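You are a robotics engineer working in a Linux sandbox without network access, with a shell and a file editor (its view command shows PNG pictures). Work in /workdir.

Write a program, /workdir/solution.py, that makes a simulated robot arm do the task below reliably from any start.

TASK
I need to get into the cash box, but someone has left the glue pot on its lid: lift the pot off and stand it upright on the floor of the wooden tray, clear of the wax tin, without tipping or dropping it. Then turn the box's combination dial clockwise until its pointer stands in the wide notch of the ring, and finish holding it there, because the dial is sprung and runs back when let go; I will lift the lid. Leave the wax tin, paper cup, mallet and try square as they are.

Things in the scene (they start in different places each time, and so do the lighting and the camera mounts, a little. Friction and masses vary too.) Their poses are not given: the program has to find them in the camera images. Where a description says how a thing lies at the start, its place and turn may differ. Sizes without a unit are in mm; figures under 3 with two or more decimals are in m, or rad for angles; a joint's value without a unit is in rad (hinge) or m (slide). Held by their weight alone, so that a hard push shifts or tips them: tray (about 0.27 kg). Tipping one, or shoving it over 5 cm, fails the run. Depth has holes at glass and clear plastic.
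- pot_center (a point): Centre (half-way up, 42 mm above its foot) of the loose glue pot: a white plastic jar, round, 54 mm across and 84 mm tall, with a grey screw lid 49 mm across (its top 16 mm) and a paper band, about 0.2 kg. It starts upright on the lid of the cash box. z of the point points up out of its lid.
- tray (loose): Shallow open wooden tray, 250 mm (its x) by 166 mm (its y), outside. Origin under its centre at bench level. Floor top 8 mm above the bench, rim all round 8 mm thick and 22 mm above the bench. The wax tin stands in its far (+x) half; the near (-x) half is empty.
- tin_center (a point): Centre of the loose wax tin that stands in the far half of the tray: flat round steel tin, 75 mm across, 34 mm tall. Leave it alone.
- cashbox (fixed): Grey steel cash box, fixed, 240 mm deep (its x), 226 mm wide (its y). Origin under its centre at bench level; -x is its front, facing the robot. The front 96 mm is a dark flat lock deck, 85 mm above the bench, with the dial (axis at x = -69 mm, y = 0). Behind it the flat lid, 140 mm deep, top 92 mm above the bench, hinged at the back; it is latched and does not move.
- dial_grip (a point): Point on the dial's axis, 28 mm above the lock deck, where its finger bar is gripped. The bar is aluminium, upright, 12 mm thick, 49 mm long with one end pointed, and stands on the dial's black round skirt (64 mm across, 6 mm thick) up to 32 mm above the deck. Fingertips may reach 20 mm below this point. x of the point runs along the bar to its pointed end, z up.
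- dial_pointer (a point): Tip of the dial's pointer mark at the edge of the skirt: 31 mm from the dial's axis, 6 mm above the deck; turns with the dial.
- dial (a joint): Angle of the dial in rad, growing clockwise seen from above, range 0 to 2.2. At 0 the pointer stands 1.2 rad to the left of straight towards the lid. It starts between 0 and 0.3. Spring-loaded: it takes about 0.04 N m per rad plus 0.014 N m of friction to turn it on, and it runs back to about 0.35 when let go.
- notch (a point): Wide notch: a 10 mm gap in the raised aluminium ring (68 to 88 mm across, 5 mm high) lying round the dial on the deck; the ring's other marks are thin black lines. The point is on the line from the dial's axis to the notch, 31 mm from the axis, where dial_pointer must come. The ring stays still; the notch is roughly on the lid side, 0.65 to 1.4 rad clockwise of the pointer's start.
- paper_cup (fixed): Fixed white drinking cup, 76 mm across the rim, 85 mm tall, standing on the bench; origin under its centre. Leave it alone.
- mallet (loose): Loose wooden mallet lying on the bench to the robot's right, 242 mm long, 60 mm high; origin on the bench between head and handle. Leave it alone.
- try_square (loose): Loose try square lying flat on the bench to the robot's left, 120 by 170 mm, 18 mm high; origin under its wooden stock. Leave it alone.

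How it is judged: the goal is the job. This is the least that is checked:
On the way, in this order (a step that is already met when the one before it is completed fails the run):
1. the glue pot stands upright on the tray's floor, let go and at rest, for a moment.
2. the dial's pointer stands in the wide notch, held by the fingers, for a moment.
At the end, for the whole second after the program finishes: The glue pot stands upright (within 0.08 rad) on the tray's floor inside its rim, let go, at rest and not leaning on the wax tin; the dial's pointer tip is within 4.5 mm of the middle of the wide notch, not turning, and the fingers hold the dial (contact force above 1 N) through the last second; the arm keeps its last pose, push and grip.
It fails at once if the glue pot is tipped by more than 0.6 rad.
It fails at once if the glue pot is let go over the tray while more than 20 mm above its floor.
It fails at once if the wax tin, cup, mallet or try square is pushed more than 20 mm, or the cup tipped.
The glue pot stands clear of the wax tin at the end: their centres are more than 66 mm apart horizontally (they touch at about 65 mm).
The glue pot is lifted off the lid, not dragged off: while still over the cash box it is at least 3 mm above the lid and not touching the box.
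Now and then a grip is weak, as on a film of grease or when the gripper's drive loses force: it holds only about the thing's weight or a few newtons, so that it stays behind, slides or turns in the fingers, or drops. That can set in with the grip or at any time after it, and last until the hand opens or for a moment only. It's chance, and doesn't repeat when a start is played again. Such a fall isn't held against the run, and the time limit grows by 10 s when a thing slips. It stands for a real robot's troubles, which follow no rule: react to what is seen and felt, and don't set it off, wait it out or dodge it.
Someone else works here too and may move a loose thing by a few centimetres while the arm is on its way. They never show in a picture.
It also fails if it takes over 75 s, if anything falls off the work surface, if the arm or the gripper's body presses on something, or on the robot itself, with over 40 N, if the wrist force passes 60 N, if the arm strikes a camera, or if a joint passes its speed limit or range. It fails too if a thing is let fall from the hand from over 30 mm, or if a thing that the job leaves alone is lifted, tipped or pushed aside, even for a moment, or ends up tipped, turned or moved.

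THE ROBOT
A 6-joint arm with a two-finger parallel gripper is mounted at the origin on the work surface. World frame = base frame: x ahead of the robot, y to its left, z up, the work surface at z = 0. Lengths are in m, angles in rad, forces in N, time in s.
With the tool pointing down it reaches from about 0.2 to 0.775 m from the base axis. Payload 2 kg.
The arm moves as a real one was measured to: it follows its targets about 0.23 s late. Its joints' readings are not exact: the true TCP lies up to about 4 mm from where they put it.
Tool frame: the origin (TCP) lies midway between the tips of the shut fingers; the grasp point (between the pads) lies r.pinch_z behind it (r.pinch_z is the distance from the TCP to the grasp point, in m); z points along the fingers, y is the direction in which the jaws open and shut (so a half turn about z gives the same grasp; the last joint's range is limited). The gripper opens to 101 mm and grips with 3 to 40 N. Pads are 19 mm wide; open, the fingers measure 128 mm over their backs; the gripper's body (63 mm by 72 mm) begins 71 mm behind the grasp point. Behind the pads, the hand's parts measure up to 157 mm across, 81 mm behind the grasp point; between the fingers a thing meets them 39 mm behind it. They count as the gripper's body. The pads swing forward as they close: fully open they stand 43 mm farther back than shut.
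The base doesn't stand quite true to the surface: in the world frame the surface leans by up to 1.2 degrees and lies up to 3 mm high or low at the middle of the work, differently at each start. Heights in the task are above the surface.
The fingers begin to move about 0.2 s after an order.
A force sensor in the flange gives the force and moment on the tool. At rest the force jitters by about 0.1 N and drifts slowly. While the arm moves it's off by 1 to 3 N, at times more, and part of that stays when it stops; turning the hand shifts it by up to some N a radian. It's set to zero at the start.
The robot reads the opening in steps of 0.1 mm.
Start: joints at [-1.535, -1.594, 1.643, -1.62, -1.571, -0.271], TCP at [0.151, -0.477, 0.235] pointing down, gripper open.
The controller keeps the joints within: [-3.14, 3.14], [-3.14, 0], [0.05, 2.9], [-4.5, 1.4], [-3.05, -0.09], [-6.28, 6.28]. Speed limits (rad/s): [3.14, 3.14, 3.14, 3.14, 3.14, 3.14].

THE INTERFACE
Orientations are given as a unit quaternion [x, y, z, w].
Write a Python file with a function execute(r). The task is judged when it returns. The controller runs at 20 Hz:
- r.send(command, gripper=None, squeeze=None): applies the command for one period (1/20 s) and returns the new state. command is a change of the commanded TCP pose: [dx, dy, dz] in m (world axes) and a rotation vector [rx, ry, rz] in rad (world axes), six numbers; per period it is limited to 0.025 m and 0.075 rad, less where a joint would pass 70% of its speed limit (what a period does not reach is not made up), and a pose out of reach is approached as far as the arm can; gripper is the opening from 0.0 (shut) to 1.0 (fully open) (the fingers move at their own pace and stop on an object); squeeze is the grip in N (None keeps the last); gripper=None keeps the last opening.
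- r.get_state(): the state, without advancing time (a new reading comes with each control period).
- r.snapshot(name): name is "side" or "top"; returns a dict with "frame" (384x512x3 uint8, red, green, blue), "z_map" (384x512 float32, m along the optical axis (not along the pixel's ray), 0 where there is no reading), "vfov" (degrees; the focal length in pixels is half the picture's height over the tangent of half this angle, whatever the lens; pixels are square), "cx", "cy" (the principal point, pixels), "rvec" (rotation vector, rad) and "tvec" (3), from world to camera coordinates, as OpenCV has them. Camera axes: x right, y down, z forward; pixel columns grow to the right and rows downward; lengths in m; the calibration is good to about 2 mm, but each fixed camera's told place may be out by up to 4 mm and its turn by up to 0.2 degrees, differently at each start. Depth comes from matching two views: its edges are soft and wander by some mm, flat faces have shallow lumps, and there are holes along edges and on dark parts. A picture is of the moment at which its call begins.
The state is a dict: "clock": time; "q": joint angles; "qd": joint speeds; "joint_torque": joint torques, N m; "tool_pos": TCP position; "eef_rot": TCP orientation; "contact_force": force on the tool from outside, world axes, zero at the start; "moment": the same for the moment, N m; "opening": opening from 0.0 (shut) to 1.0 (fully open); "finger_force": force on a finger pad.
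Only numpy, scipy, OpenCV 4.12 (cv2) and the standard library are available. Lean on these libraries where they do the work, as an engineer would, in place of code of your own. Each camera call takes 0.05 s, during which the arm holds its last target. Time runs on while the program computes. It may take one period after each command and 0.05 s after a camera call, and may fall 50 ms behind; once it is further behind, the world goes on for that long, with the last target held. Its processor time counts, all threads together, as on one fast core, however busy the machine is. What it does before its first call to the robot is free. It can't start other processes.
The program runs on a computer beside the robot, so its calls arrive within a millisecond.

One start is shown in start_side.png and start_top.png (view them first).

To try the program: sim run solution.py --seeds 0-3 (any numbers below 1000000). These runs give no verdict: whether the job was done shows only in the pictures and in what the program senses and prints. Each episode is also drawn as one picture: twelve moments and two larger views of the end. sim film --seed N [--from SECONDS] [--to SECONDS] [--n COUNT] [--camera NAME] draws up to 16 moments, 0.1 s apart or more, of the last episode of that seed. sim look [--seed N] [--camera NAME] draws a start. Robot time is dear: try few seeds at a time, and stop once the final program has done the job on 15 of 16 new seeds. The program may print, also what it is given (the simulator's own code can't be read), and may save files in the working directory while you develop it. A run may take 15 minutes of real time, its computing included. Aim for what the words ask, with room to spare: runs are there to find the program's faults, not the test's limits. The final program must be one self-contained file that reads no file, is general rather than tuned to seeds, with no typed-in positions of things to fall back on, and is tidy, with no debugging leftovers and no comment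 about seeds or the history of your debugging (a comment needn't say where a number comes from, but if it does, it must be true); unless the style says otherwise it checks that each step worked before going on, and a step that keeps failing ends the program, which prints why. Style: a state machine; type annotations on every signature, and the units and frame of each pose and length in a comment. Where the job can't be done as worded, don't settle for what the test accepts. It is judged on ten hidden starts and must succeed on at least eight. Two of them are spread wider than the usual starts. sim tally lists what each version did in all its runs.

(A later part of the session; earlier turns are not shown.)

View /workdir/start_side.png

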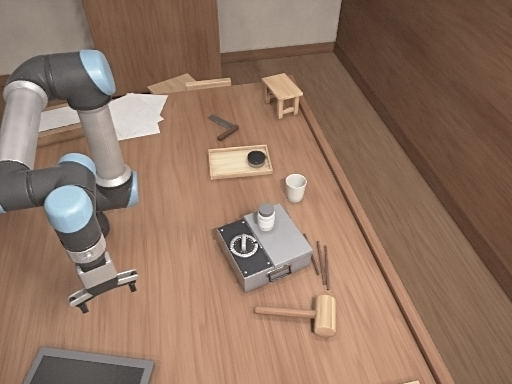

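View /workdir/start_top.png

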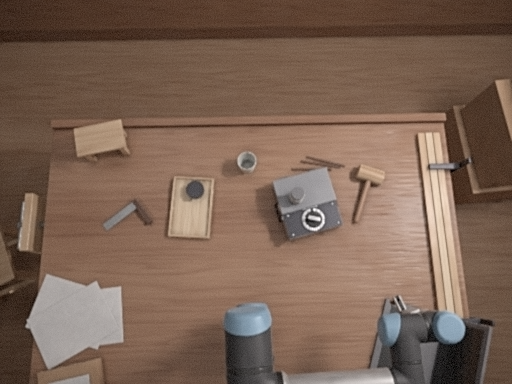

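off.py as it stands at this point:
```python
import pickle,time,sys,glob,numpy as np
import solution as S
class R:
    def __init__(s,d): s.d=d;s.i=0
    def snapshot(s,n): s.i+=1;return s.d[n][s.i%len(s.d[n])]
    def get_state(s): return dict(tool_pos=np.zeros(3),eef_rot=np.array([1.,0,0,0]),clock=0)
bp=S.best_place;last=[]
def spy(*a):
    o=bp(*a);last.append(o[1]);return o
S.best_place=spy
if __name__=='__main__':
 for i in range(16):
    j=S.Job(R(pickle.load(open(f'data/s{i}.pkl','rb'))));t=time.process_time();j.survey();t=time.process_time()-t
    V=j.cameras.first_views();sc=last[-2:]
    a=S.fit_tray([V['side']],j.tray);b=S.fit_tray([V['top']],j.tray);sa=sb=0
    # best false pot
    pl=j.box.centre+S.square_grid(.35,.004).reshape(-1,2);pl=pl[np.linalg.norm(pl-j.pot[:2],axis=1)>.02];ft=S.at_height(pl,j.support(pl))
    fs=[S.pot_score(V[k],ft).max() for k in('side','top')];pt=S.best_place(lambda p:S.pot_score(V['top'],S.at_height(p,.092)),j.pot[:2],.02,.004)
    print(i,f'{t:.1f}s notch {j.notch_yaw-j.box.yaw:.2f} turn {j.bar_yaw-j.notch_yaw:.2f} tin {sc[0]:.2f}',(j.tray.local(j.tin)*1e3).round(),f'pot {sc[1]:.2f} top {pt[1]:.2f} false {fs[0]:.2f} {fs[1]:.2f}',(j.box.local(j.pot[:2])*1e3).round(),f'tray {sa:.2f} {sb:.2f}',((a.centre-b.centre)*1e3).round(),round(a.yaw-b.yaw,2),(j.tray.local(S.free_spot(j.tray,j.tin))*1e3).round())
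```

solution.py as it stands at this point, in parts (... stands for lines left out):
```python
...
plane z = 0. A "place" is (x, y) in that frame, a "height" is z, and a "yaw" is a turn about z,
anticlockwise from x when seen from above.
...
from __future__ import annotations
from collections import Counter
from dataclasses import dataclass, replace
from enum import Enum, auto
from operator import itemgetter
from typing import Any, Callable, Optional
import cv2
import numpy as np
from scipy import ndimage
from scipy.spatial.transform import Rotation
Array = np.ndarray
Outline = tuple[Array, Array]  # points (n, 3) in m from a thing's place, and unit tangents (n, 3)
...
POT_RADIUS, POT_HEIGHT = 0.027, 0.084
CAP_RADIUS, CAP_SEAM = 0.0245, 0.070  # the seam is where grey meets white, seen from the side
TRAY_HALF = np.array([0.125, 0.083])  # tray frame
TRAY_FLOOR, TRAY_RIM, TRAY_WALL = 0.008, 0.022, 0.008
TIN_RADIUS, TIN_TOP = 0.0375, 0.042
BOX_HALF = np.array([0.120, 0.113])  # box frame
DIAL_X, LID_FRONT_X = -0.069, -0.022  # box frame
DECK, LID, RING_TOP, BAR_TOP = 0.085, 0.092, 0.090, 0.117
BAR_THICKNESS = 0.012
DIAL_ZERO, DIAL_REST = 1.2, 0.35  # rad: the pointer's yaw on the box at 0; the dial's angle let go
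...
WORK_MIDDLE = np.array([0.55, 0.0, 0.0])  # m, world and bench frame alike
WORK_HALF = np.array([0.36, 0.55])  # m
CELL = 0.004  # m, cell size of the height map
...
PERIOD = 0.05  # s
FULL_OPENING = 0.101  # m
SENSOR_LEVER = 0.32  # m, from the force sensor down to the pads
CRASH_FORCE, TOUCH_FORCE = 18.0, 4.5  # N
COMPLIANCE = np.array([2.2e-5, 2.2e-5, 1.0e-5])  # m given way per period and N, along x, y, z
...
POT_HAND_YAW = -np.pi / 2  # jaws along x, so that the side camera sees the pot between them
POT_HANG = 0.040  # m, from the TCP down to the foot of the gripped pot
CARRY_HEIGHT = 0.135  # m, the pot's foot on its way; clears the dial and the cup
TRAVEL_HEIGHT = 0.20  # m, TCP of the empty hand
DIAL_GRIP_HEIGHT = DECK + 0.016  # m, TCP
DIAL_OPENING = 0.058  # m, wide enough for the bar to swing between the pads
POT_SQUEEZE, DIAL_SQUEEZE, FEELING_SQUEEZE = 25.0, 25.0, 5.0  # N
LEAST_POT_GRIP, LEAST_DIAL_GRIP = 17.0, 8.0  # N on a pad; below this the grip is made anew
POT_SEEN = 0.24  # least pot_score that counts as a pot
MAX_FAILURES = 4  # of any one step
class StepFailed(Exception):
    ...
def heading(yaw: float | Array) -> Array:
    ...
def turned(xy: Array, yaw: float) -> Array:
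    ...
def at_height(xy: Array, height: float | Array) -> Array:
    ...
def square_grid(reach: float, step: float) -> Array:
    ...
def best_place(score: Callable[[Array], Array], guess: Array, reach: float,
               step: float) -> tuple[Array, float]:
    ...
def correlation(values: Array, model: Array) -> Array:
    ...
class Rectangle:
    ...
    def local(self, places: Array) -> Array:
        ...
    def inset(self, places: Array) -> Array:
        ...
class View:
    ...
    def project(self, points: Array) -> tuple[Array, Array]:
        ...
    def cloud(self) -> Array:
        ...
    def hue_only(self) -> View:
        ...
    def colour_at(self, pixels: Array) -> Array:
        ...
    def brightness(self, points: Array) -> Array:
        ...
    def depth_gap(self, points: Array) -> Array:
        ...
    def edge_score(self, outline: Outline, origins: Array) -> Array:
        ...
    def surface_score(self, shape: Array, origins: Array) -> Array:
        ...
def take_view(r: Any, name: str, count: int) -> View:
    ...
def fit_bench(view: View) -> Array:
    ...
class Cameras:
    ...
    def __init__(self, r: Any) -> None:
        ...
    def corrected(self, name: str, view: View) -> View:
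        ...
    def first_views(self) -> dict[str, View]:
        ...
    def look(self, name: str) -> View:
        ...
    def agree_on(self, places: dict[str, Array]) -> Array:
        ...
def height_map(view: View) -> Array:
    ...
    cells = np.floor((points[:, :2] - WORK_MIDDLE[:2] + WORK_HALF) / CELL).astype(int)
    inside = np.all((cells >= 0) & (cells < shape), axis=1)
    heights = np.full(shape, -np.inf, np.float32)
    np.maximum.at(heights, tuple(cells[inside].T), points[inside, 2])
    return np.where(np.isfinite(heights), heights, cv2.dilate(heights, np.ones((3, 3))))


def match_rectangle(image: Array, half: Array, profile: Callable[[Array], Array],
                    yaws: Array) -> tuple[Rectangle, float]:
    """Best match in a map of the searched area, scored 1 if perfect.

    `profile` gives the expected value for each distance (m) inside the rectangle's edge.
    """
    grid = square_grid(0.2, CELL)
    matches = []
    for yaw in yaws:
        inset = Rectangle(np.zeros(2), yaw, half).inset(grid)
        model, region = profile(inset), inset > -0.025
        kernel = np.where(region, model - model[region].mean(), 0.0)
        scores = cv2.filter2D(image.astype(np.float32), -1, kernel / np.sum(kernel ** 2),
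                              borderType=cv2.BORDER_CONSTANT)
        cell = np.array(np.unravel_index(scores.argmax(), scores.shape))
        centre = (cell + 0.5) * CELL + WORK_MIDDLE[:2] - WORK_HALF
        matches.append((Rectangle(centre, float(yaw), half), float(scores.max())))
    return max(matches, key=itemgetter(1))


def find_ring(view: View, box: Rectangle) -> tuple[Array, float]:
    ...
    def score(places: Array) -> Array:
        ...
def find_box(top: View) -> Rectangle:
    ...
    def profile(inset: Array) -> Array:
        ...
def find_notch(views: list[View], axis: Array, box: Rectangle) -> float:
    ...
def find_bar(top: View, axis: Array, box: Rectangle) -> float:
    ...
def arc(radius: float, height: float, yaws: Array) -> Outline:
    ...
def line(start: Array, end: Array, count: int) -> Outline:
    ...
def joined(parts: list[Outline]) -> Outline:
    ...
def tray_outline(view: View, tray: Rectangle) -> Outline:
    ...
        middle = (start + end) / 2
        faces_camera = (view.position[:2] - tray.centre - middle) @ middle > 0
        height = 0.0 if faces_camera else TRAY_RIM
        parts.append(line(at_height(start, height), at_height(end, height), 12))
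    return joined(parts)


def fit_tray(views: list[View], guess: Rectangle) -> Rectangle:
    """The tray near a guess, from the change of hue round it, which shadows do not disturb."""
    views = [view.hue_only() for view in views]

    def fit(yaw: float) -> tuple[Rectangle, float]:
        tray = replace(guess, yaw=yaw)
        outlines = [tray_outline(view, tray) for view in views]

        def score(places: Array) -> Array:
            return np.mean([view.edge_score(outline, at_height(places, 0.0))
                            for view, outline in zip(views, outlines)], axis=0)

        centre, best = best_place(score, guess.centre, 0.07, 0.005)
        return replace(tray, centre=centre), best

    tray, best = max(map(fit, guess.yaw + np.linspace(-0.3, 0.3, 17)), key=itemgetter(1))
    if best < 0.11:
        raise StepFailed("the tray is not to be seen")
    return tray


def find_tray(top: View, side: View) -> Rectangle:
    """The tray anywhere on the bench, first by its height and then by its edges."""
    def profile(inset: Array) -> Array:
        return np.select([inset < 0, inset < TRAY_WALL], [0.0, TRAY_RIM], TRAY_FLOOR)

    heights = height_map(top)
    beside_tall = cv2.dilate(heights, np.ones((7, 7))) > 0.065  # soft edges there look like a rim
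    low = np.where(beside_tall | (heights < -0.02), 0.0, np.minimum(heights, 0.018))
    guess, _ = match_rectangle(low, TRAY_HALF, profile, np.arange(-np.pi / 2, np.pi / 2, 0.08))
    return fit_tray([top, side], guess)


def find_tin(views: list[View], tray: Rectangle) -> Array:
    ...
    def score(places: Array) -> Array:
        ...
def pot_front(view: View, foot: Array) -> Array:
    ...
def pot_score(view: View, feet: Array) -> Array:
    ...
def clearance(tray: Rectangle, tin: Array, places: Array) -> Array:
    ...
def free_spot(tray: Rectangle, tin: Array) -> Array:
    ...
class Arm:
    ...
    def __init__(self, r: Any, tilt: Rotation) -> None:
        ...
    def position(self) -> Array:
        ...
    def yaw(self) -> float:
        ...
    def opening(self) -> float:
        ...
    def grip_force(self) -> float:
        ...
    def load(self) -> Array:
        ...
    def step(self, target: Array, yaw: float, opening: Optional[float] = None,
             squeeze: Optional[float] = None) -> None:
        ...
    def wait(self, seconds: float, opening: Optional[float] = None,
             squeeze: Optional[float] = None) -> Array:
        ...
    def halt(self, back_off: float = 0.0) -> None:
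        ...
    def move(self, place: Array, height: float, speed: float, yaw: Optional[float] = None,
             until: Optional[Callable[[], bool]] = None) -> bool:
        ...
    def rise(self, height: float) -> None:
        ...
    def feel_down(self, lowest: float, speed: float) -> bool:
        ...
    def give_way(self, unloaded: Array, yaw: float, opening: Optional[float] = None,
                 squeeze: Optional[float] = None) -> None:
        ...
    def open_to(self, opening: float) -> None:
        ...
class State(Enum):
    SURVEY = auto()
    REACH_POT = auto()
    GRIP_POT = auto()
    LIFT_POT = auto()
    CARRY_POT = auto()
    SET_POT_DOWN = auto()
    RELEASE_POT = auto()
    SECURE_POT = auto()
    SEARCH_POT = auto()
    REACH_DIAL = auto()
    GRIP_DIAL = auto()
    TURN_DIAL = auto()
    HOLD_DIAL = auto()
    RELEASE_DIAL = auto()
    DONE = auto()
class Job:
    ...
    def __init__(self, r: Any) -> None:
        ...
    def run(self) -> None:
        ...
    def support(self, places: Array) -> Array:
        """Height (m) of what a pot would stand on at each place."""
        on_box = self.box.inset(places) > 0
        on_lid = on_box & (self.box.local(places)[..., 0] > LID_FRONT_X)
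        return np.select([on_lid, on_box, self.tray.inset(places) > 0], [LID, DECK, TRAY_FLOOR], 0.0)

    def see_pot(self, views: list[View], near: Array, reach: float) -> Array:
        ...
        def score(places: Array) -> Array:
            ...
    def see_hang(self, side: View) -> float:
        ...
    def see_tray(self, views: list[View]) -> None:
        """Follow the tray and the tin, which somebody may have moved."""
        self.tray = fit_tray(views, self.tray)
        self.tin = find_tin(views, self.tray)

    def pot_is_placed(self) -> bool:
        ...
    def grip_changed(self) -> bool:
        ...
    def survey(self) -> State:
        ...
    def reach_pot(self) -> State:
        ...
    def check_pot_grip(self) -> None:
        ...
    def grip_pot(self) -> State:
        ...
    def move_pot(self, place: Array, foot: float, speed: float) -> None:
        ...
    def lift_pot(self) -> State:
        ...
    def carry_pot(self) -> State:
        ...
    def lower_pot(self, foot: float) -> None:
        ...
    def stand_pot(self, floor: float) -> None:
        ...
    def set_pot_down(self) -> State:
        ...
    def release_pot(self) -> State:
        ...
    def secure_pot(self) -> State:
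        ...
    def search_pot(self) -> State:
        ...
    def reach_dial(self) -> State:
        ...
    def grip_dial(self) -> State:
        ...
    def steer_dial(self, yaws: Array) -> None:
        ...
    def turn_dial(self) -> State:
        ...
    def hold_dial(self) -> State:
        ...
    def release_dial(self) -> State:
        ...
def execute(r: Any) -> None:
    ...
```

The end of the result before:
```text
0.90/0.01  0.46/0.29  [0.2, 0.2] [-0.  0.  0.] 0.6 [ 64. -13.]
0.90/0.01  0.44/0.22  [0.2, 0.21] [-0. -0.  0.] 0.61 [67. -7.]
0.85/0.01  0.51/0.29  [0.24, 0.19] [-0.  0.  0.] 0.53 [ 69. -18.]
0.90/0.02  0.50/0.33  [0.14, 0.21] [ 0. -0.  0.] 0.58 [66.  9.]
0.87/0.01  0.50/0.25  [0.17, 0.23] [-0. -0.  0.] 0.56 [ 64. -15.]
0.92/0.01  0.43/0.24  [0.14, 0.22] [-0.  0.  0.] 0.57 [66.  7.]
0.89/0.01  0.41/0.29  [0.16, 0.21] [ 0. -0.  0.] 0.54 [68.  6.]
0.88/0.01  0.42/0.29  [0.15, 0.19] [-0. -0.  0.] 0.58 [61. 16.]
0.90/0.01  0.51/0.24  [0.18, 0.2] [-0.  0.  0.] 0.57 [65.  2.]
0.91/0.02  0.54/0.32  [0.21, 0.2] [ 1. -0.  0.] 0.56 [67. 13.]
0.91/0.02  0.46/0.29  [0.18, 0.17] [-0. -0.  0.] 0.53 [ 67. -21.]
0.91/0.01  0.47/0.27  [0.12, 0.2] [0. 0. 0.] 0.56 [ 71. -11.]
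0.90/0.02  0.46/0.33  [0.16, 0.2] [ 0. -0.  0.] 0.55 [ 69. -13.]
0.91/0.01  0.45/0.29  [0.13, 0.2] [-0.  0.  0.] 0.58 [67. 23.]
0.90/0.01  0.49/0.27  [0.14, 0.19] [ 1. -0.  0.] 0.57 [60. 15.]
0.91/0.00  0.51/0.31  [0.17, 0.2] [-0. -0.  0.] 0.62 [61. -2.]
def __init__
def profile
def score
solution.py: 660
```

```bash
cd /workdir; python3 - <<'E'
s=open('solution.py').read()
def rep(a,b):
    global s
    assert s.count(a)==1,(s.count(a),a)
    s=s.replace(a,b)
rep('''def fit_tray(views: list[View], guess: Rectangle) -> Rectangle:
    """The tray near a guess, from the change of hue round it, which shadows do not disturb."""
''','''def fit_tray(views: list[View], guesses: list[Rectangle]) -> Rectangle:
    """The tray near one of the guesses, from the change of hue round it, which shadows leave be."""
'''.replace("which shadows leave be","which ignores shadows"))
rep('''    def fit(yaw: float) -> tuple[Rectangle, float]:
        tray = replace(guess, yaw=yaw)
''','''    def fit(tray: Rectangle) -> tuple[Rectangle, float]:
''')
rep("best_place(score, guess.centre, 0.07, 0.005)","best_place(score, tray.centre, 0.07, 0.005)")
rep("    tray, best = max(map(fit, guess.yaw + np.linspace(-0.3, 0.3, 17)), key=itemgetter(1))\n","""    options = [replace(guess, yaw=guess.yaw + turn)
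               for guess in guesses for turn in np.linspace(-0.3, 0.3, 17)]
    tray, best = max(map(fit, options), key=itemgetter(1))
""")
rep("""    guess, _ = match_rectangle(low, TRAY_HALF, profile, np.arange(-np.pi / 2, np.pi / 2, 0.08))
    return fit_tray([top, side], guess)
""","""    places = cell_place(np.moveaxis(np.indices(low.shape), 0, -1))
    guesses = []
    for _ in range(3):
        guess, _ = match_rectangle(low, TRAY_HALF, profile, np.arange(-np.pi / 2, np.pi / 2, 0.08))
        guesses.append(guess)
        low[guess.inset(places) > -0.02] = 0.0
    return fit_tray([top, side], guesses)
""")
rep("""        centre = (cell + 0.5) * CELL + WORK_MIDDLE[:2] - WORK_HALF
        matches.append((Rectangle(centre, float(yaw), half), float(scores.max())))""","""        matches.append((Rectangle(cell_place(cell), float(yaw), half), float(scores.max())))""")
rep("def match_rectangle(",'''def cell_place(cells: Array) -> Array:
    """Places of the middles of the height map's cells (..., 2)."""
    return (cells + 0.5) * CELL + WORK_MIDDLE[:2] - WORK_HALF


def match_rectangle(''')
rep("fit_tray(views, self.tray)","fit_tray(views, [self.tray])")
rep("        return np.select([on_lid, on_box, self.tray.inset(places) > 0], [LID, DECK, TRAY_FLOOR], 0.0)","        in_tray = self.tray.inset(places) > 0\n        return np.select([on_lid, on_box, in_tray], [LID, DECK, TRAY_FLOOR], 0.0)")
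open('solution.py','w').write(s)
E
sed -i "s/,j.tray)/,[j.tray])/g" off.py; python3 off.py | awk '{print $1,$2,$7,$8,$9,$10,$11}' | head -16
sed -i "s/        elif kind=='weak':sq=3/        elif kind=='weak':sq=3\n        elif kind=='soft':sq=13/; s/if d\['g'\]>.55 or/if (d['g']>.55 and kind!='soft') or (d['g']>.9 and d['t']>3) or/" inj.txt
mk(){ (cat solution.py wrap.txt inj.txt; echo "MODE=$2") > inj_$1.py; }
mk a "('stay','lift_pot',1)"; mk b "('drop','carry_pot',10)"; mk c "('weak','hold_dial',5)"; mk d "('soft','grip_pot',15)"; mk e "('drop','carry_pot',48)"
i=40; for m in a b c d e; do sim run inj_$m.py --seeds $i; i=$((i+1)); done
```

```text
0 1.9s tin 0.96 [ 64. -13.]
1 1.9s tin 1.18 [67. -7.] pot
2 1.9s tin 1.12 [ 69. -18.]
3 2.0s tin 1.11 [66. 9.] pot
4 1.9s tin 1.07 [ 64. -15.]
5 2.0s tin 1.19 [66. 7.] pot
6 2.0s tin 1.05 [68. 6.] pot
7 2.0s tin 1.00 [61. 16.] pot
8 1.9s tin 1.01 [65. 2.] pot
9 2.0s tin 1.13 [67. 13.] pot
10 1.9s tin 0.74 [ 67. -21.]
11 1.7s tin 1.08 [ 71. -11.]
12 1.8s tin 1.15 [ 69. -13.]
13 1.7s tin 1.11 [67. 23.] pot
14 1.8s tin 1.07 [60. 15.] pot
15 1.7s tin 1.06 [61. -2.] pot
seed 40: ran (46.98 s, 1.53 s of it while the program computed)
  peaks (forces smoothed over 0.04 s; joint_speed as a share of its limit): {'wrist_N': 10.6, 'joint_speed': 0.35}
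  printed:
    10.8 s, LIFT_POT failed: the pot slid 14 mm in the fingers
    Done: the pot stands in the tray and the dial is held in the notch.
    
     0.0 survey P[629  83  92]0.44 | 1.6 reach_pot P[629  83  92]0.45 P[629  83  92]0.46 | 8.0 grip_pot P[628  86  92]0.54 H43/0.55 | 9.9 lift_pot H57/0.46 
     10.8 secure_pot H57/0.46 H47/0.49 | 13.4 release_pot P[626  85  92]0.47 | 15.2 reach_pot P[626  85  92]0.43 P[626  85  92]0.49 | 18.4 grip_pot P[625  85  92]0.52 H42/0.53 | 20.3 lift_pot H41/0.54 H43/0.50 | 22.4 carry_pot 
     25.5 set_pot_down H40/0.44 T[ 572 -256]0.19,0.49 H42/0.43 T[ 572 -256]0.18,0.49 H42/0.42 | 31.1 release_pot P[ 525 -251    8]0.40 
     33.5 reach_dial | 39.5 grip_dial | 42.3 turn_dial | 44.5 hold_dial
    END open 11.1 grip 22 Mz 0.031 dialshift [0.7 1.9] turn 0.95 pot in tray [-48.   1.] tin 118
    log 11394
seed 40 drawn, picture: /workdir/pics/film_35_40.png
1 run
seed 41: ran (53.54 s, 2.09 s of it while the program computed)
  peaks (forces smoothed over 0.04 s; joint_speed as a share of its limit): {'wrist_N': 16.02, 'joint_speed': 0.29}
  printed:
    11.6 s, CARRY_POT failed: the pot slipped in the fingers
    Done: the pot stands in the tray and the dial is held in the notch.
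    
     0.0 survey P[ 586 -203   92]0.46 | 1.5 reach_pot P[ 586 -203   92]0.44 P[ 586 -203   92]0.50 | 7.0 grip_pot P[ 582 -203   92]0.52 H41/0.52 | 8.9 lift_pot H41/0.55 H41/0.53 | 10.9 carry_pot 
     11.6 secure_pot 
     12.1 search_pot T[595 282]0.20,1.05 P[ 578 -187   92]0.46 | 17.5 reach_pot P[ 578 -187   92]0.46 P[ 578 -187   92]0.48 | 22.9 grip_pot P[ 574 -187   92]0.53 H40/0.53 | 24.8 lift_pot H40/0.56 H41/0.52 | 26.8 carry_pot 
     30.8 set_pot_down H44/0.51 T[595 281]0.18,0.62 H44/0.46 T[595 281]0.17,0.62 H42/0.43 | 36.5 release_pot P[542 273   8]0.37 
     38.9 reach_dial | 45.2 grip_dial | 48.6 turn_dial | 51.0 hold_dial
    END open 11.0 grip 22 Mz 0.057 dialshift [ 5.2 -3.6] turn 1.06 pot in tray [-53.  -4.] tin 111
    log 27367
seed 41 drawn, picture: /workdir/pics/film_36_41.png
1 run
seed 42: ran (42.11 s, 1.41 s of it while the program computed)
  peaks (forces smoothed over 0.04 s; joint_speed as a share of its limit): {'wrist_N': 12.16, 'joint_speed': 0.33}
  printed:
    33.5 s, HOLD_DIAL failed: the bar turned in the fingers
    Done: the pot stands in the tray and the dial is held in the notch.
    
     0.0 survey P[ 678 -206   92]0.52 | 1.6 reach_pot P[ 678 -206   92]0.52 P[ 678 -207   92]0.52 | 7.4 grip_pot P[ 677 -207   92]0.54 H40/0.54 | 9.3 lift_pot H41/0.55 H41/0.56 | 11.4 carry_pot 
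     14.9 set_pot_down H41/0.57 T[586 187]0.21,0.59 H41/0.45 T[587 188]0.20,0.53 H41/0.45 | 20.1 release_pot P[541 177   8]0.38 
     22.6 reach_dial | 28.5 grip_dial | 31.1 turn_dial | 33.3 hold_dial | 33.5 release_dial | 35.4 grip_dial | 38.0 turn_dial | 39.7 hold_dial
    END open 11.1 grip 22 Mz 0.128 dialshift [ 0.8 -0.5] turn 0.95 pot in tray [-47.  -4.] tin 105
    log 62178
seed 42 drawn, picture: /workdir/pics/film_37_42.png
1 run
seed 43: ran (43.33 s, 1.48 s of it while the program computed)
  peaks (forces smoothed over 0.04 s; joint_speed as a share of its limit): {'wrist_N': 12.13, 'joint_speed': 0.29}
  printed:
    8.7 s, GRIP_POT failed: the grip is only 13.1 N
    Done: the pot stands in the tray and the dial is held in the notch.
    
     0.0 survey P[ 560 -252   92]0.43 | 1.6 reach_pot P[ 560 -252   92]0.43 P[ 560 -252   92]0.45 | 6.9 grip_pot | 8.7 release_pot P[ 560 -252   92]0.43 | 10.6 reach_pot P[ 559 -253   92]0.42 P[ 560 -252   92]0.45 | 13.6 grip_pot P[ 558 -252   92]0.53 H42/0.53 | 15.5 lift_pot H43/0.53 H42/0.55 | 17.6 carry_pot 
     21.6 set_pot_down H45/0.53 T[471 197]0.19,0.70 H46/0.45 T[471 197]0.19,0.69 H46/0.41 | 27.4 release_pot P[427 199   8]0.33 
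     29.9 reach_dial | 36.0 grip_dial | 38.6 turn_dial | 40.9 hold_dial
    END open 11.1 grip 22 Mz -0.005 dialshift [0.8 0.1] turn 0.96 pot in tray [-43.  -3.] tin 117
    log 65279
seed 43 drawn, picture: /workdir/pics/film_38_43.png
1 run
seed 44: ran (55.67 s, 2.17 s of it while the program computed)
  peaks (forces smoothed over 0.04 s; joint_speed as a share of its limit): {'wrist_N': 11.68, 'joint_speed': 0.35}
  printed:
    13.5 s, CARRY_POT failed: the pot slipped in the fingers
    Done: the pot stands in the tray and the dial is held in the notch.
    
     0.0 survey P[ 599 -270   92]0.51 | 1.6 reach_pot P[ 599 -270   92]0.51 P[ 599 -270   92]0.50 | 6.9 grip_pot P[ 598 -270   92]0.52 H40/0.52 | 8.8 lift_pot H40/0.53 H41/0.51 | 10.9 carry_pot 
     13.5 secure_pot 
     14.0 search_pot T[502 285]0.19,1.14 P[512  50   0]0.55 | 19.8 reach_pot P[512  50   0]0.54 P[512  50   0]0.55 | 26.6 grip_pot P[509  51   0]0.58 H41/0.58 | 28.4 lift_pot H41/0.60 H42/0.52 | 31.6 carry_pot 
     34.0 set_pot_down H45/0.55 T[500 284]0.19,0.64 H45/0.43 T[500 285]0.18,0.65 H45/0.42 | 39.8 release_pot P[459 286   8]0.37 
     42.2 reach_dial | 49.0 grip_dial | 51.6 turn_dial | 53.2 hold_dial
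    END open 11.0 grip 22 Mz 0.048 dialshift [-1.2  1.2] turn 0.65 pot in tray [-41.  -2.] tin 112
    log 37200
seed 44 drawn, picture: /workdir/pics/film_39_44.png
1 run
```

```bash
cd /workdir; cat > v11.py <<'E'
import pickle,glob,os,numpy as np,cv2
from solution import *
from off import R
T=[]
for f in sorted(glob.glob('logs/*.pkl'),key=os.path.getmtime):
    log,shots,info=pickle.load(open(f,'rb'))
    if log[-1]['tag']!='hold_dial':continue
    d={k:[s[3] for s in shots if s[0]=='survey' and s[2]==k] for k in('top','side')}
    j=Job(R(d));j.survey();j.cameras.r=R({'side':[s[3] for s in shots if s[0]=='end' and s[2]=='side']})
    v=j.cameras.look('side');m=Rotation.from_quat(log[-1]['eef_rot']).as_matrix()
    V=j.cameras.first_views();n=[find_notch([V[k]],j.dial,j.box) for k in V];hy=np.arctan2(m[1,0],m[0,0])+np.pi
    fz=[s['contact_force'][2] for s in log if s['tag']=='set_pot_down']
    print(f,np.round([(hy-a+np.pi)%(2*np.pi)-np.pi for a in n],3),'touch N',round(max(fz[-15:])-np.median(fz),1))
    G=at_height(j.dial+turned(square_grid(.05,.0004).transpose(1,0,2)*[1,-1],j.notch_yaw),RING_TOP)
    im=cv2.remap(v.colour,v.project(G)[0],None,cv2.INTER_CUBIC)[...,::-1];im=(255*(im.clip(0,255)/255)**.7).astype('u1').copy()
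    for a in(-.145,.145):cv2.line(im,(int(125+70*np.cos(a)),int(125+70*np.sin(a))),(int(125+84*np.cos(a)),int(125+84*np.sin(a))),(0,255,0),1)
    T.append(im)
T=T[-18:];cv2.imwrite('o.png',np.vstack([np.hstack(T[i:i+6]) for i in range(0,18,6)]))
E
python3 v11.py; sed -n '1,70p;445,925p' solution.py
```

View /workdir/o.png

```text
logs/0.pkl [ 0.01  -0.015] touch N 15.2
logs/1.pkl [ 0.    -0.005] touch N 11.7
logs/2.pkl [ 0.02  -0.015] touch N 13.1
logs/3.pkl [ 0.025 -0.01 ] touch N 15.9
logs/24459.pkl [ 0.01  -0.005] touch N 18.1
logs/1252.pkl [-0.02   0.015] touch N 10.6
logs/58998.pkl [ 0.02 -0.02] touch N 17.4
logs/19335.pkl [-0.02   0.015] touch N 14.3
logs/35121.pkl [-0.005  0.   ] touch N 17.6
logs/12566.pkl [-0.005  0.005] touch N 15.1
logs/42408.pkl [ 0.015 -0.015] touch N 15.3
logs/9554.pkl [0. 0.] touch N 15.7
logs/31087.pkl [ 0.025 -0.02 ] touch N 18.3
logs/1401.pkl [-0.015  0.025] touch N 18.2
logs/3479.pkl [-0.005  0.01 ] touch N 15.6
logs/64906.pkl [ 0.02  -0.015] touch N 2.0
logs/11394.pkl [ 0.02  -0.015] touch N 12.4
logs/27367.pkl [ 0.01 -0.01] touch N 13.0
logs/62178.pkl [ 0.02 -0.01] touch N 13.9
logs/65279.pkl [-0.005  0.005] touch N 14.7
logs/37200.pkl [ 0.02 -0.02] touch N 13.6
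"""Move the glue pot from the cash box into the tray, then hold the box's dial in its notch.

Lengths are in m, angles in rad, forces in N and times in s. Unless a comment says otherwise,
poses are in the bench frame: the world frame, tilted about WORK_MIDDLE so that the bench is the
plane z = 0. A "place" is (x, y) in that frame, a "height" is z, and a "yaw" is a turn about z,
anticlockwise from x when seen from above.
"""
from __future__ import annotations

from collections import Counter
from dataclasses import dataclass, replace
from enum import Enum, auto
from operator import itemgetter
from typing import Any, Callable, Optional

import cv2
import numpy as np
from scipy import ndimage
from scipy.spatial.transform import Rotation

Array = np.ndarray
Outline = tuple[Array, Array]  # points (n, 3) in m from a thing's place, and unit tangents (n, 3)

# The things, in m; heights are above the bench, except the pot's, which are above its foot.
POT_RADIUS, POT_HEIGHT = 0.027, 0.084
CAP_RADIUS, CAP_SEAM = 0.0245, 0.070  # the seam is where grey meets white, seen from the side
TRAY_HALF = np.array([0.125, 0.083])  # tray frame
TRAY_FLOOR, TRAY_RIM, TRAY_WALL = 0.008, 0.022, 0.008
TIN_RADIUS, TIN_TOP = 0.0375, 0.042
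BOX_HALF = np.array([0.120, 0.113])  # box frame
DIAL_X, LID_FRONT_X = -0.069, -0.022  # box frame
DECK, LID, RING_TOP, BAR_TOP = 0.085, 0.092, 0.090, 0.117
BAR_THICKNESS = 0.012
DIAL_ZERO, DIAL_REST = 1.2, 0.35  # rad: the pointer's yaw on the box at 0; the dial's angle let go

# The part of the bench that is searched.
WORK_MIDDLE = np.array([0.55, 0.0, 0.0])  # m, world and bench frame alike
WORK_HALF = np.array([0.36, 0.55])  # m
CELL = 0.004  # m, cell size of the height map

# The robot.
PERIOD = 0.05  # s
FULL_OPENING = 0.101  # m
SENSOR_LEVER = 0.32  # m, from the force sensor down to the pads
CRASH_FORCE, TOUCH_FORCE = 18.0, 4.5  # N
COMPLIANCE = np.array([2.2e-5, 2.2e-5, 1.0e-5])  # m given way per period and N, along x, y, z

# The plan.
POT_HAND_YAW = -np.pi / 2  # jaws along x, so that the side camera sees the pot between them
POT_HANG = 0.040  # m, from the TCP down to the foot of the gripped pot
CARRY_HEIGHT = 0.135  # m, the pot's foot on its way; clears the dial and the cup
TRAVEL_HEIGHT = 0.20  # m, TCP of the empty hand
DIAL_GRIP_HEIGHT = DECK + 0.016  # m, TCP
DIAL_OPENING = 0.058  # m, wide enough for the bar to swing between the pads
POT_SQUEEZE, DIAL_SQUEEZE, FEELING_SQUEEZE = 25.0, 25.0, 5.0  # N
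LEAST_POT_GRIP, LEAST_DIAL_GRIP = 17.0, 8.0  # N on a pad; below this the grip is made anew
POT_SEEN = 0.24  # least pot_score that counts as a pot
MAX_FAILURES = 4  # of any one step


class StepFailed(Exception):
    """A step did not give the result it should have."""


# ---------------------------------------------------------------------------------- geometry

def heading(yaw: float | Array) -> Array:
    """Horizontal unit vectors (..., 2) at `yaw`."""
    return np.stack([np.cos(yaw), np.sin(yaw)], axis=-1)

            edges.append(line(at_height(flank, 0.0), at_height(flank, 0.06), 10))
        surface += [arc(POT_RADIUS, height, front[4:9])[0] for height in (0.025, 0.05)]
    return view.edge_score(joined(edges), feet) * view.surface_score(np.vstack(surface), feet)


def clearance(tray: Rectangle, tin: Array, places: Array) -> Array:
    """Gap (m) from a pot at each place to the nearer of the tray's rim and the tin."""
    return np.minimum(tray.inset(places) - TRAY_WALL,
                      np.linalg.norm(places - tin, axis=-1) - TIN_RADIUS) - POT_RADIUS


def free_spot(tray: Rectangle, tin: Array) -> Array:
    """The place on the tray's long axis where the pot has the most room."""
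    places = tray.centre + np.linspace(-0.08, 0.08, 81)[:, None] * heading(tray.yaw)
    gaps = clearance(tray, tin, places)
    if gaps.max() < 0.01:
        raise StepFailed("there is no room for the pot in the tray")
    return places[gaps.argmax()]


# --------------------------------------------------------------------------------------- arm

class Arm:
    """Moves the hand in the bench frame, pointing straight down at the bench."""

    def __init__(self, r: Any, tilt: Rotation) -> None:
        self.r = r
        self.tilt = tilt  # bench axes to world axes
        self.state = r.get_state()
        self.target = self.position  # m, commanded TCP
        self.target_yaw = self.yaw  # rad, commanded yaw of the tool's x axis
        self.target_rotation = Rotation.from_quat(self.state["eef_rot"])  # tool to world axes

    @property
    def position(self) -> Array:
        """Measured TCP, m."""
        return self.tilt.inv().apply(self.state["tool_pos"] - WORK_MIDDLE) + WORK_MIDDLE

    @property
    def yaw(self) -> float:
        """Measured yaw of the tool's x axis."""
        axis = (self.tilt.inv() * Rotation.from_quat(self.state["eef_rot"])).apply([1.0, 0, 0])
        return float(np.arctan2(axis[1], axis[0]))

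    @property
    def opening(self) -> float:
        """Gap between the pads, m."""
        return self.state["opening"] * FULL_OPENING

    @property
    def grip_force(self) -> float:
        return self.state["finger_force"]

    @property
    def load(self) -> Array:
        """Force on the pads in N, world axes. Sideways it is read from the steadier moment."""
        moment = self.state["moment"]
        return np.array([-moment[1] / SENSOR_LEVER, moment[0] / SENSOR_LEVER,
                         self.state["contact_force"][2]])

    def step(self, target: Array, yaw: float, opening: Optional[float] = None,
             squeeze: Optional[float] = None) -> None:
        """Command a TCP (m), a yaw, and perhaps an opening (m) and a grip (N), for one period."""
        shift = target - self.target
        shift *= min(1.0, 0.024 / (np.linalg.norm(shift) + 1e-12))
        rotation = self.tilt * Rotation.from_euler("xz", [np.pi, yaw])
        turn = (rotation * self.target_rotation.inv()).as_rotvec()
        self.state = self.r.send([*self.tilt.apply(shift), *turn], squeeze=squeeze,
                                 gripper=None if opening is None else opening / FULL_OPENING)
        self.target, self.target_yaw, self.target_rotation = self.target + shift, yaw, rotation

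    def wait(self, seconds: float, opening: Optional[float] = None,
             squeeze: Optional[float] = None) -> Array:
        """Hold still; return the mean load (N) of the last few periods."""
        loads = []
        for _ in range(round(seconds / PERIOD)):
            self.step(self.target, self.target_yaw, opening, squeeze)
            loads.append(self.load)
        return np.mean(loads[-4:], axis=0)

    def halt(self, back_off: float = 0.0) -> None:
        """Stop `back_off` (m) above where the hand is now, taking back the command's lead."""
        here = self.position + [0.0, 0.0, back_off]
        for _ in range(6):
            self.step(here, self.target_yaw)

    def move(self, place: Array, height: float, speed: float, yaw: Optional[float] = None,
             until: Optional[Callable[[], bool]] = None) -> bool:
        """Go smoothly along a line at a mean `speed` (m/s). False if `until` cut the move short."""
        start, goal = self.target, at_height(place, height)
        start_yaw = self.target_yaw
        turn = 0.0 if yaw is None else yaw - start_yaw
        seconds = max(np.linalg.norm(goal - start) / speed + 0.3, abs(turn) / 0.7)
        phase = np.linspace(0, 1, round(seconds / PERIOD) + 1)[1:]
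        shares = np.r_[(1 - np.cos(np.pi * phase)) / 2, np.ones(20)]
        self.state = self.r.get_state()
        unloaded = self.load
        for share in shares:
            self.step(start + share * (goal - start), start_yaw + share * turn)
            if np.linalg.norm(self.load - unloaded) > CRASH_FORCE:
                self.halt(back_off=0.003)
                raise StepFailed("the hand ran into something")
            if until is not None and until():
                return False
            if share == 1 and np.linalg.norm(self.position - goal) < 0.0007:
                return True
        if np.linalg.norm(self.position - goal) > 0.004:
            self.target = self.position
            raise StepFailed("the arm cannot get to its goal")
        return True

    def rise(self, height: float) -> None:
        """Go straight up to `height` (m), if the TCP is lower."""
        if self.target[2] < height - 0.001:
            self.move(self.target[:2], height, 0.15)

    def feel_down(self, lowest: float, speed: float) -> bool:
        """Creep down at `speed` (m/s) to a TCP height (m). True if something was touched first."""
        unloaded = self.wait(0.2)
        while self.position[2] > lowest + 0.0005 and self.target[2] > lowest - 0.006:
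            self.step(self.target - [0.0, 0.0, speed * PERIOD], self.target_yaw)
            if self.load[2] - unloaded[2] > TOUCH_FORCE:
                self.halt()
                return True
        self.halt()
        return False

    def give_way(self, unloaded: Array, yaw: float, opening: Optional[float] = None,
                 squeeze: Optional[float] = None) -> None:
        """One period in which the hand yields to whatever load it has beyond `unloaded` (N)."""
        load = self.load - unloaded
        if np.linalg.norm(load) > 2 * CRASH_FORCE:
            raise StepFailed("the hand is jammed")
        self.step(self.target + np.clip(COMPLIANCE * load, -0.0005, 0.0005), yaw, opening, squeeze)

    def open_to(self, opening: float) -> None:
        """Open the hand to `opening` (m) and wait for the fingers."""
        for _ in range(40):
            self.wait(PERIOD, opening)
            if abs(self.opening - opening) < 0.003:
                return
        raise StepFailed("the hand does not open")


# --------------------------------------------------------------------------------------- job

class State(Enum):
    SURVEY = auto()
    REACH_POT = auto()
    GRIP_POT = auto()
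    LIFT_POT = auto()
    CARRY_POT = auto()
    SET_POT_DOWN = auto()
    RELEASE_POT = auto()
    SECURE_POT = auto()
    SEARCH_POT = auto()
    REACH_DIAL = auto()
    GRIP_DIAL = auto()
    TURN_DIAL = auto()
    HOLD_DIAL = auto()
    RELEASE_DIAL = auto()
    DONE = auto()


class Job:
    """The state machine. Each step checks its result and returns the next state."""

    cameras: Cameras
    arm: Arm
    box: Rectangle
    tray: Rectangle
    tin: Array  # m, place
    pot: Array  # m, the middle of its foot when last seen
    dial: Array  # m, place of the axis
    bar_yaw: float  # rad, the pointer while the dial is free
    notch_yaw: float  # rad
    home: Array  # m, the TCP at the start, where the arm hides nothing
    pot_offset: Array  # m, (x, y) from the TCP to the gripped pot, as the side camera has it
    hang: float  # m, from the TCP down to the gripped pot's foot
    grip_opening: float  # m, the gap between the pads when the grip was made
    unloaded: Array  # N, the load read just before the fingers closed on the dial
    goal_yaw: float  # rad, the hand's yaw with the pointer in the notch

    def __init__(self, r: Any) -> None:
        self.r = r

    def run(self) -> None:
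        # For each state: its step, and the state to go to if that step fails.
        steps: dict[State, tuple[Callable[[], State], State]] = {
            State.SURVEY: (self.survey, State.SURVEY),
            State.REACH_POT: (self.reach_pot, State.SEARCH_POT),
            State.GRIP_POT: (self.grip_pot, State.RELEASE_POT),
            State.LIFT_POT: (self.lift_pot, State.SECURE_POT),
            State.CARRY_POT: (self.carry_pot, State.SECURE_POT),
            State.SET_POT_DOWN: (self.set_pot_down, State.SECURE_POT),
            State.RELEASE_POT: (self.release_pot, State.SEARCH_POT),
            State.SECURE_POT: (self.secure_pot, State.SECURE_POT),
            State.SEARCH_POT: (self.search_pot, State.SEARCH_POT),
            State.REACH_DIAL: (self.reach_dial, State.REACH_DIAL),
            State.GRIP_DIAL: (self.grip_dial, State.RELEASE_DIAL),
            State.TURN_DIAL: (self.turn_dial, State.RELEASE_DIAL),
            State.HOLD_DIAL: (self.hold_dial, State.RELEASE_DIAL),
            State.RELEASE_DIAL: (self.release_dial, State.RELEASE_DIAL),
        }
        failures: Counter[State] = Counter()
        state = State.SURVEY
        while state is not State.DONE:
            step, fallback = steps[state]
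            try:
                state = step()
            except StepFailed as reason:
                print(f"{self.r.get_state()['clock']:.1f} s, {state.name} failed: {reason}")
                failures[state] += 1
                if failures[state] >= MAX_FAILURES:
                    print(f"Giving up: {state.name} failed {MAX_FAILURES} times.")
                    return
                state = fallback
        print("Done: the pot stands in the tray and the dial is held in the notch.")

    # Seeing and feeling

    def support(self, places: Array) -> Array:
        """Height (m) of what a pot would stand on at each place."""
        on_box = self.box.inset(places) > 0
        on_lid = on_box & (self.box.local(places)[..., 0] > LID_FRONT_X)
        in_tray = self.tray.inset(places) > 0
        return np.select([on_lid, on_box, in_tray], [LID, DECK, TRAY_FLOOR], 0.0)

    def see_pot(self, views: list[View], near: Array, reach: float) -> Array:
        """The foot (m) of the pot standing upright within `reach` (m) of the place `near`."""
        def score(places: Array) -> Array:
            feet = at_height(places, self.support(places))
            return np.max([pot_score(view, feet) for view in views], axis=0)

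        place, best = best_place(score, near, reach, 0.004)
        if best < POT_SEEN:
            raise StepFailed("no upright pot is to be seen")
        return at_height(place, self.support(place))

    def see_hang(self, side: View) -> float:
        """How far (m) the gripped pot's foot is below the TCP."""
        hangs = POT_HANG + np.arange(-0.016, 0.045, 0.001)
        tcp = self.arm.position
        feet = at_height(np.tile(tcp[:2] + self.pot_offset, (len(hangs), 1)), tcp[2] - hangs)
        scores = pot_score(side, feet)
        if scores.max() < POT_SEEN:
            raise StepFailed("the pot is not upright in the hand")
        # Of the pot's edges only the seam looks the same against every background.
        seam = side.edge_score(arc(CAP_RADIUS, CAP_SEAM, pot_front(side, tcp)), feet)
        close = np.abs(hangs - hangs[scores.argmax()]) < 0.006
        return float(hangs[np.argmax(seam * close)])

    def see_tray(self, views: list[View]) -> None:
        """Follow the tray and the tin, which somebody may have moved."""
        self.tray = fit_tray(views, [self.tray])
        self.tin = find_tin(views, self.tray)

    def pot_is_placed(self) -> bool:
        """Whether the pot, as last seen, is on the tray's floor with room all round."""
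        return bool(clearance(self.tray, self.tin, self.pot[:2]) > 0.008)

    def grip_changed(self) -> bool:
        """Whether the gripped thing has moved between the pads."""
        return abs(self.arm.opening - self.grip_opening) > 0.001

    # The glue pot

    def survey(self) -> State:
        self.cameras = Cameras(self.r)
        views = self.cameras.first_views()
        self.box = find_box(views["top"])
        rings = {name: find_ring(view, self.box) for name, view in views.items()}
        if min(score for _, score in rings.values()) < 0.5:
            raise StepFailed("the dial's ring is not to be seen")
        self.dial = self.cameras.agree_on({name: place for name, (place, _) in rings.items()})
        self.box = replace(self.box, centre=self.dial - DIAL_X * heading(self.box.yaw))

        views = self.cameras.first_views()
        top, side = views["top"], views["side"]
        self.notch_yaw = find_notch([top, side], self.dial, self.box)
        self.bar_yaw = find_bar(top, self.dial, self.box)
        if not 0.45 < self.bar_yaw - self.notch_yaw < 1.6:
            raise StepFailed("the notch is not where it can be, seen from the pointer")
        self.tray = find_tray(top, side)
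        self.tin = find_tin([top, side], self.tray)
        self.pot = self.see_pot([side], self.box.centre, 0.15)
        self.arm = Arm(self.r, self.cameras.tilt)
        self.home = self.arm.position
        return State.REACH_POT

    def reach_pot(self) -> State:
        """Bring the open hand down round the pot, looking again after each move."""
        self.arm.rise(TRAVEL_HEIGHT)
        self.arm.move(self.pot[:2], TRAVEL_HEIGHT, 0.25, POT_HAND_YAW)
        for _ in range(6):
            self.pot = self.see_pot([self.cameras.look("side")], self.pot[:2], 0.08)
            grip_height = self.pot[2] + POT_HANG
            if np.linalg.norm(self.pot[:2] - self.arm.target[:2]) > 0.004:
                self.arm.rise(grip_height + 0.02)
                self.arm.move(self.pot[:2], self.arm.target[2], 0.1)
            elif self.arm.target[2] > grip_height + 0.01:
                self.arm.move(self.pot[:2], grip_height + 0.005, 0.1)
                if self.arm.feel_down(grip_height, 0.01):
                    self.arm.rise(self.arm.target[2] + 0.006)
            else:
                return State.GRIP_POT
        raise StepFailed("the pot does not stay in one place")

    def check_pot_grip(self) -> None:
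        if self.arm.grip_force < LEAST_POT_GRIP:
            raise StepFailed(f"the grip is only {self.arm.grip_force:.1f} N")

    def grip_pot(self) -> State:
        """Close gently, so that the pot is eased to the middle, then squeeze."""
        self.arm.wait(0.5, 2 * POT_RADIUS + 0.018, FEELING_SQUEEZE)
        for opening in np.linspace(2 * POT_RADIUS + 0.018, 2 * POT_RADIUS - 0.008, 14):
            self.arm.wait(PERIOD, opening)
        self.arm.wait(0.6, 0.0, POT_SQUEEZE)
        self.grip_opening = self.arm.opening
        if abs(self.grip_opening - 2 * POT_RADIUS) > 0.004:
            raise StepFailed(f"the fingers closed to {1000 * self.grip_opening:.1f} mm")
        self.check_pot_grip()
        side = self.cameras.look("side")
        self.pot = self.see_pot([side], self.pot[:2], 0.02)
        self.pot_offset = self.pot[:2] - self.arm.position[:2]
        self.hang = self.see_hang(side)
        return State.LIFT_POT

    def move_pot(self, place: Array, foot: float, speed: float) -> None:
        """Move the hand to a place, with the pot's foot at a height (m); stop if the pot slips."""
        if not self.arm.move(place, foot + self.hang, speed, until=self.grip_changed):
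            raise StepFailed("the pot slipped in the fingers")

    def lift_pot(self) -> State:
        """Lift the pot a little, see that it has come along, then lift it clear."""
        for foot in (self.pot[2] + 0.012, CARRY_HEIGHT):
            self.move_pot(self.arm.target[:2], foot, 0.08)
            slide = self.see_hang(self.cameras.look("side")) - self.hang
            if slide > 0.006:
                raise StepFailed(f"the pot slid {1000 * slide:.0f} mm in the fingers")
            self.check_pot_grip()
        return State.CARRY_POT

    def carry_pot(self) -> State:
        self.arm.rise(CARRY_HEIGHT + self.hang)
        self.move_pot(free_spot(self.tray, self.tin), CARRY_HEIGHT, 0.14)
        return State.SET_POT_DOWN

    def lower_pot(self, foot: float) -> None:
        """Bring the pot's foot straight down to a height (m), unless it is lower already."""
        if self.arm.target[2] - self.hang > foot:
            self.move_pot(self.arm.target[:2], foot, 0.07)

    def stand_pot(self, floor: float) -> None:
        """Lower the pot until it stands on the surface at height `floor` (m)."""
        self.lower_pot(floor + 0.01)
        # A weak grip lets the pot slide instead of pressing, so the camera has the last word.
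        self.arm.feel_down(floor + self.hang - 0.012, 0.008)
        self.hang = self.see_hang(self.cameras.look("side"))
        gap = self.arm.position[2] - self.hang - floor
        if gap > 0.011:
            raise StepFailed(f"the pot stopped {1000 * gap:.0f} mm too high")

    def set_pot_down(self) -> State:
        """Look at the pot and the tray from above and again from just over the rim; then land."""
        low = TIN_TOP + 0.015  # m, height of the pot's foot that still clears the rim and the tin
        for _ in range(2):
            side = self.cameras.look("side")
            self.hang = self.see_hang(side)
            self.see_tray([side])
            spot = free_spot(self.tray, self.tin)
            if np.linalg.norm(spot - self.arm.target[:2]) > 0.012:
                self.arm.rise(low + self.hang)
                self.move_pot(spot, self.arm.target[2] - self.hang, 0.1)
            self.lower_pot(low)
        self.stand_pot(TRAY_FLOOR)
        return State.RELEASE_POT

    def release_pot(self) -> State:
        """Let go and see where the pot stands; anywhere but in the tray it is picked up again."""
        self.arm.open_to(FULL_OPENING)
        self.arm.rise(TRAVEL_HEIGHT)
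        self.pot = self.see_pot([self.cameras.look("side")], self.arm.target[:2], 0.05)
        return State.REACH_DIAL if self.pot_is_placed() else State.REACH_POT

    def secure_pot(self) -> State:
        """After trouble with the pot in hand, take it to the nearest level surface."""
        self.arm.wait(0.5)
        if self.arm.opening < 2 * CAP_RADIUS - 0.008:
            return State.SEARCH_POT
        self.grip_opening = self.arm.opening
        self.hang = self.see_hang(self.cameras.look("side"))
        place = self.arm.target[:2]
        if clearance(self.tray, self.tin, place) > 0.015:
            return State.SET_POT_DOWN
        floors = self.support(place + (POT_RADIUS + 0.005) * heading(np.arange(8) * np.pi / 4))
        level = np.ptp(floors) == 0 and floors[0] != DECK
        if level and self.arm.target[2] - self.hang < floors[0] + 0.05:
            self.stand_pot(floors[0])
            return State.RELEASE_POT
        return State.CARRY_POT

    def search_pot(self) -> State:
        """Take the empty hand out of both cameras' way and look for everything loose again."""
        self.arm.open_to(FULL_OPENING)
        self.arm.rise(TRAVEL_HEIGHT)
        self.arm.move(self.home[:2], self.home[2], 0.3)
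        views = [self.cameras.look("side"), self.cameras.look("top")]
        self.see_tray(views)
        self.pot = self.see_pot(views, (self.box.centre + self.tray.centre) / 2, 0.4)
        return State.REACH_DIAL if self.pot_is_placed() else State.REACH_POT

    # The dial

    def reach_dial(self) -> State:
        """Bring the pads down on both sides of the bar."""
        self.arm.rise(TRAVEL_HEIGHT)
        self.arm.wait(PERIOD, DIAL_OPENING)
        yaw = self.bar_yaw + np.pi * round((self.arm.target_yaw - self.bar_yaw) / np.pi)
        self.goal_yaw = yaw - (self.bar_yaw - self.notch_yaw)
        self.arm.move(self.dial, TRAVEL_HEIGHT, 0.22, yaw)
        self.arm.move(self.dial, BAR_TOP, 0.1)
        if self.arm.feel_down(DIAL_GRIP_HEIGHT, 0.015):
            raise StepFailed("a finger landed on the dial")
        return State.GRIP_DIAL

    def grip_dial(self) -> State:
        """Close slowly and lightly, letting the bar centre the hand, then squeeze."""
        arm, yaw = self.arm, self.arm.target_yaw
        self.unloaded = arm.wait(0.4, 0.034, FEELING_SQUEEZE)
        for opening in np.r_[np.linspace(0.034, 0.006, 30), np.zeros(30)]:
            arm.give_way(self.unloaded, yaw, opening)
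            if arm.opening < BAR_THICKNESS + 0.0005:
                break
        for squeeze in np.r_[np.linspace(FEELING_SQUEEZE, DIAL_SQUEEZE, 8), [DIAL_SQUEEZE] * 8]:
            arm.give_way(self.unloaded, yaw, 0.0, squeeze)
        self.grip_opening = arm.opening
        if not -0.003 < self.grip_opening - BAR_THICKNESS < 0.001:
            raise StepFailed(f"the fingers closed to {1000 * self.grip_opening:.1f} mm")
        return State.TURN_DIAL

    def steer_dial(self, yaws: Array) -> None:
        """Turn the hand through `yaws`, one each period, yielding so that it follows the axis.

        While the pads lie flat on the bar, the pointer's yaw is the hand's; if the spring turns
        the bar between them, it forces them apart.
        """
        for yaw in yaws:
            self.arm.give_way(self.unloaded, yaw)
            if self.grip_changed():
                raise StepFailed("the bar turned in the fingers")
            if self.arm.grip_force < LEAST_DIAL_GRIP:
                raise StepFailed(f"the grip fell to {self.arm.grip_force:.1f} N")

    def turn_dial(self) -> State:
        start = self.arm.target_yaw
        phase = np.linspace(0, np.pi, round(abs(self.goal_yaw - start) / 0.45 / PERIOD) + 2)
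        self.steer_dial(start + (self.goal_yaw - start) * (1 - np.cos(phase)) / 2)
        return State.HOLD_DIAL

    def hold_dial(self) -> State:
        self.steer_dial(np.full(round(1.0 / PERIOD), self.goal_yaw))
        miss = (self.arm.yaw - self.goal_yaw + np.pi) % (2 * np.pi) - np.pi
        if abs(miss) > 0.03:
            raise StepFailed(f"the hand stopped {miss:.2f} rad from the notch")
        return State.DONE

    def release_dial(self) -> State:
        """Let the dial run back and line the open hand up with it for a new grip."""
        self.arm.halt()
        self.arm.open_to(DIAL_OPENING)
        to_go = self.arm.target_yaw - self.goal_yaw
        at_rest = self.box.yaw + DIAL_ZERO - DIAL_REST - self.notch_yaw
        place = self.arm.target[:2]
        self.arm.move(place, DIAL_GRIP_HEIGHT, 0.05, self.goal_yaw + max(to_go, at_rest))
        return State.GRIP_DIAL


def execute(r: Any) -> None:
    Job(r).run()
```

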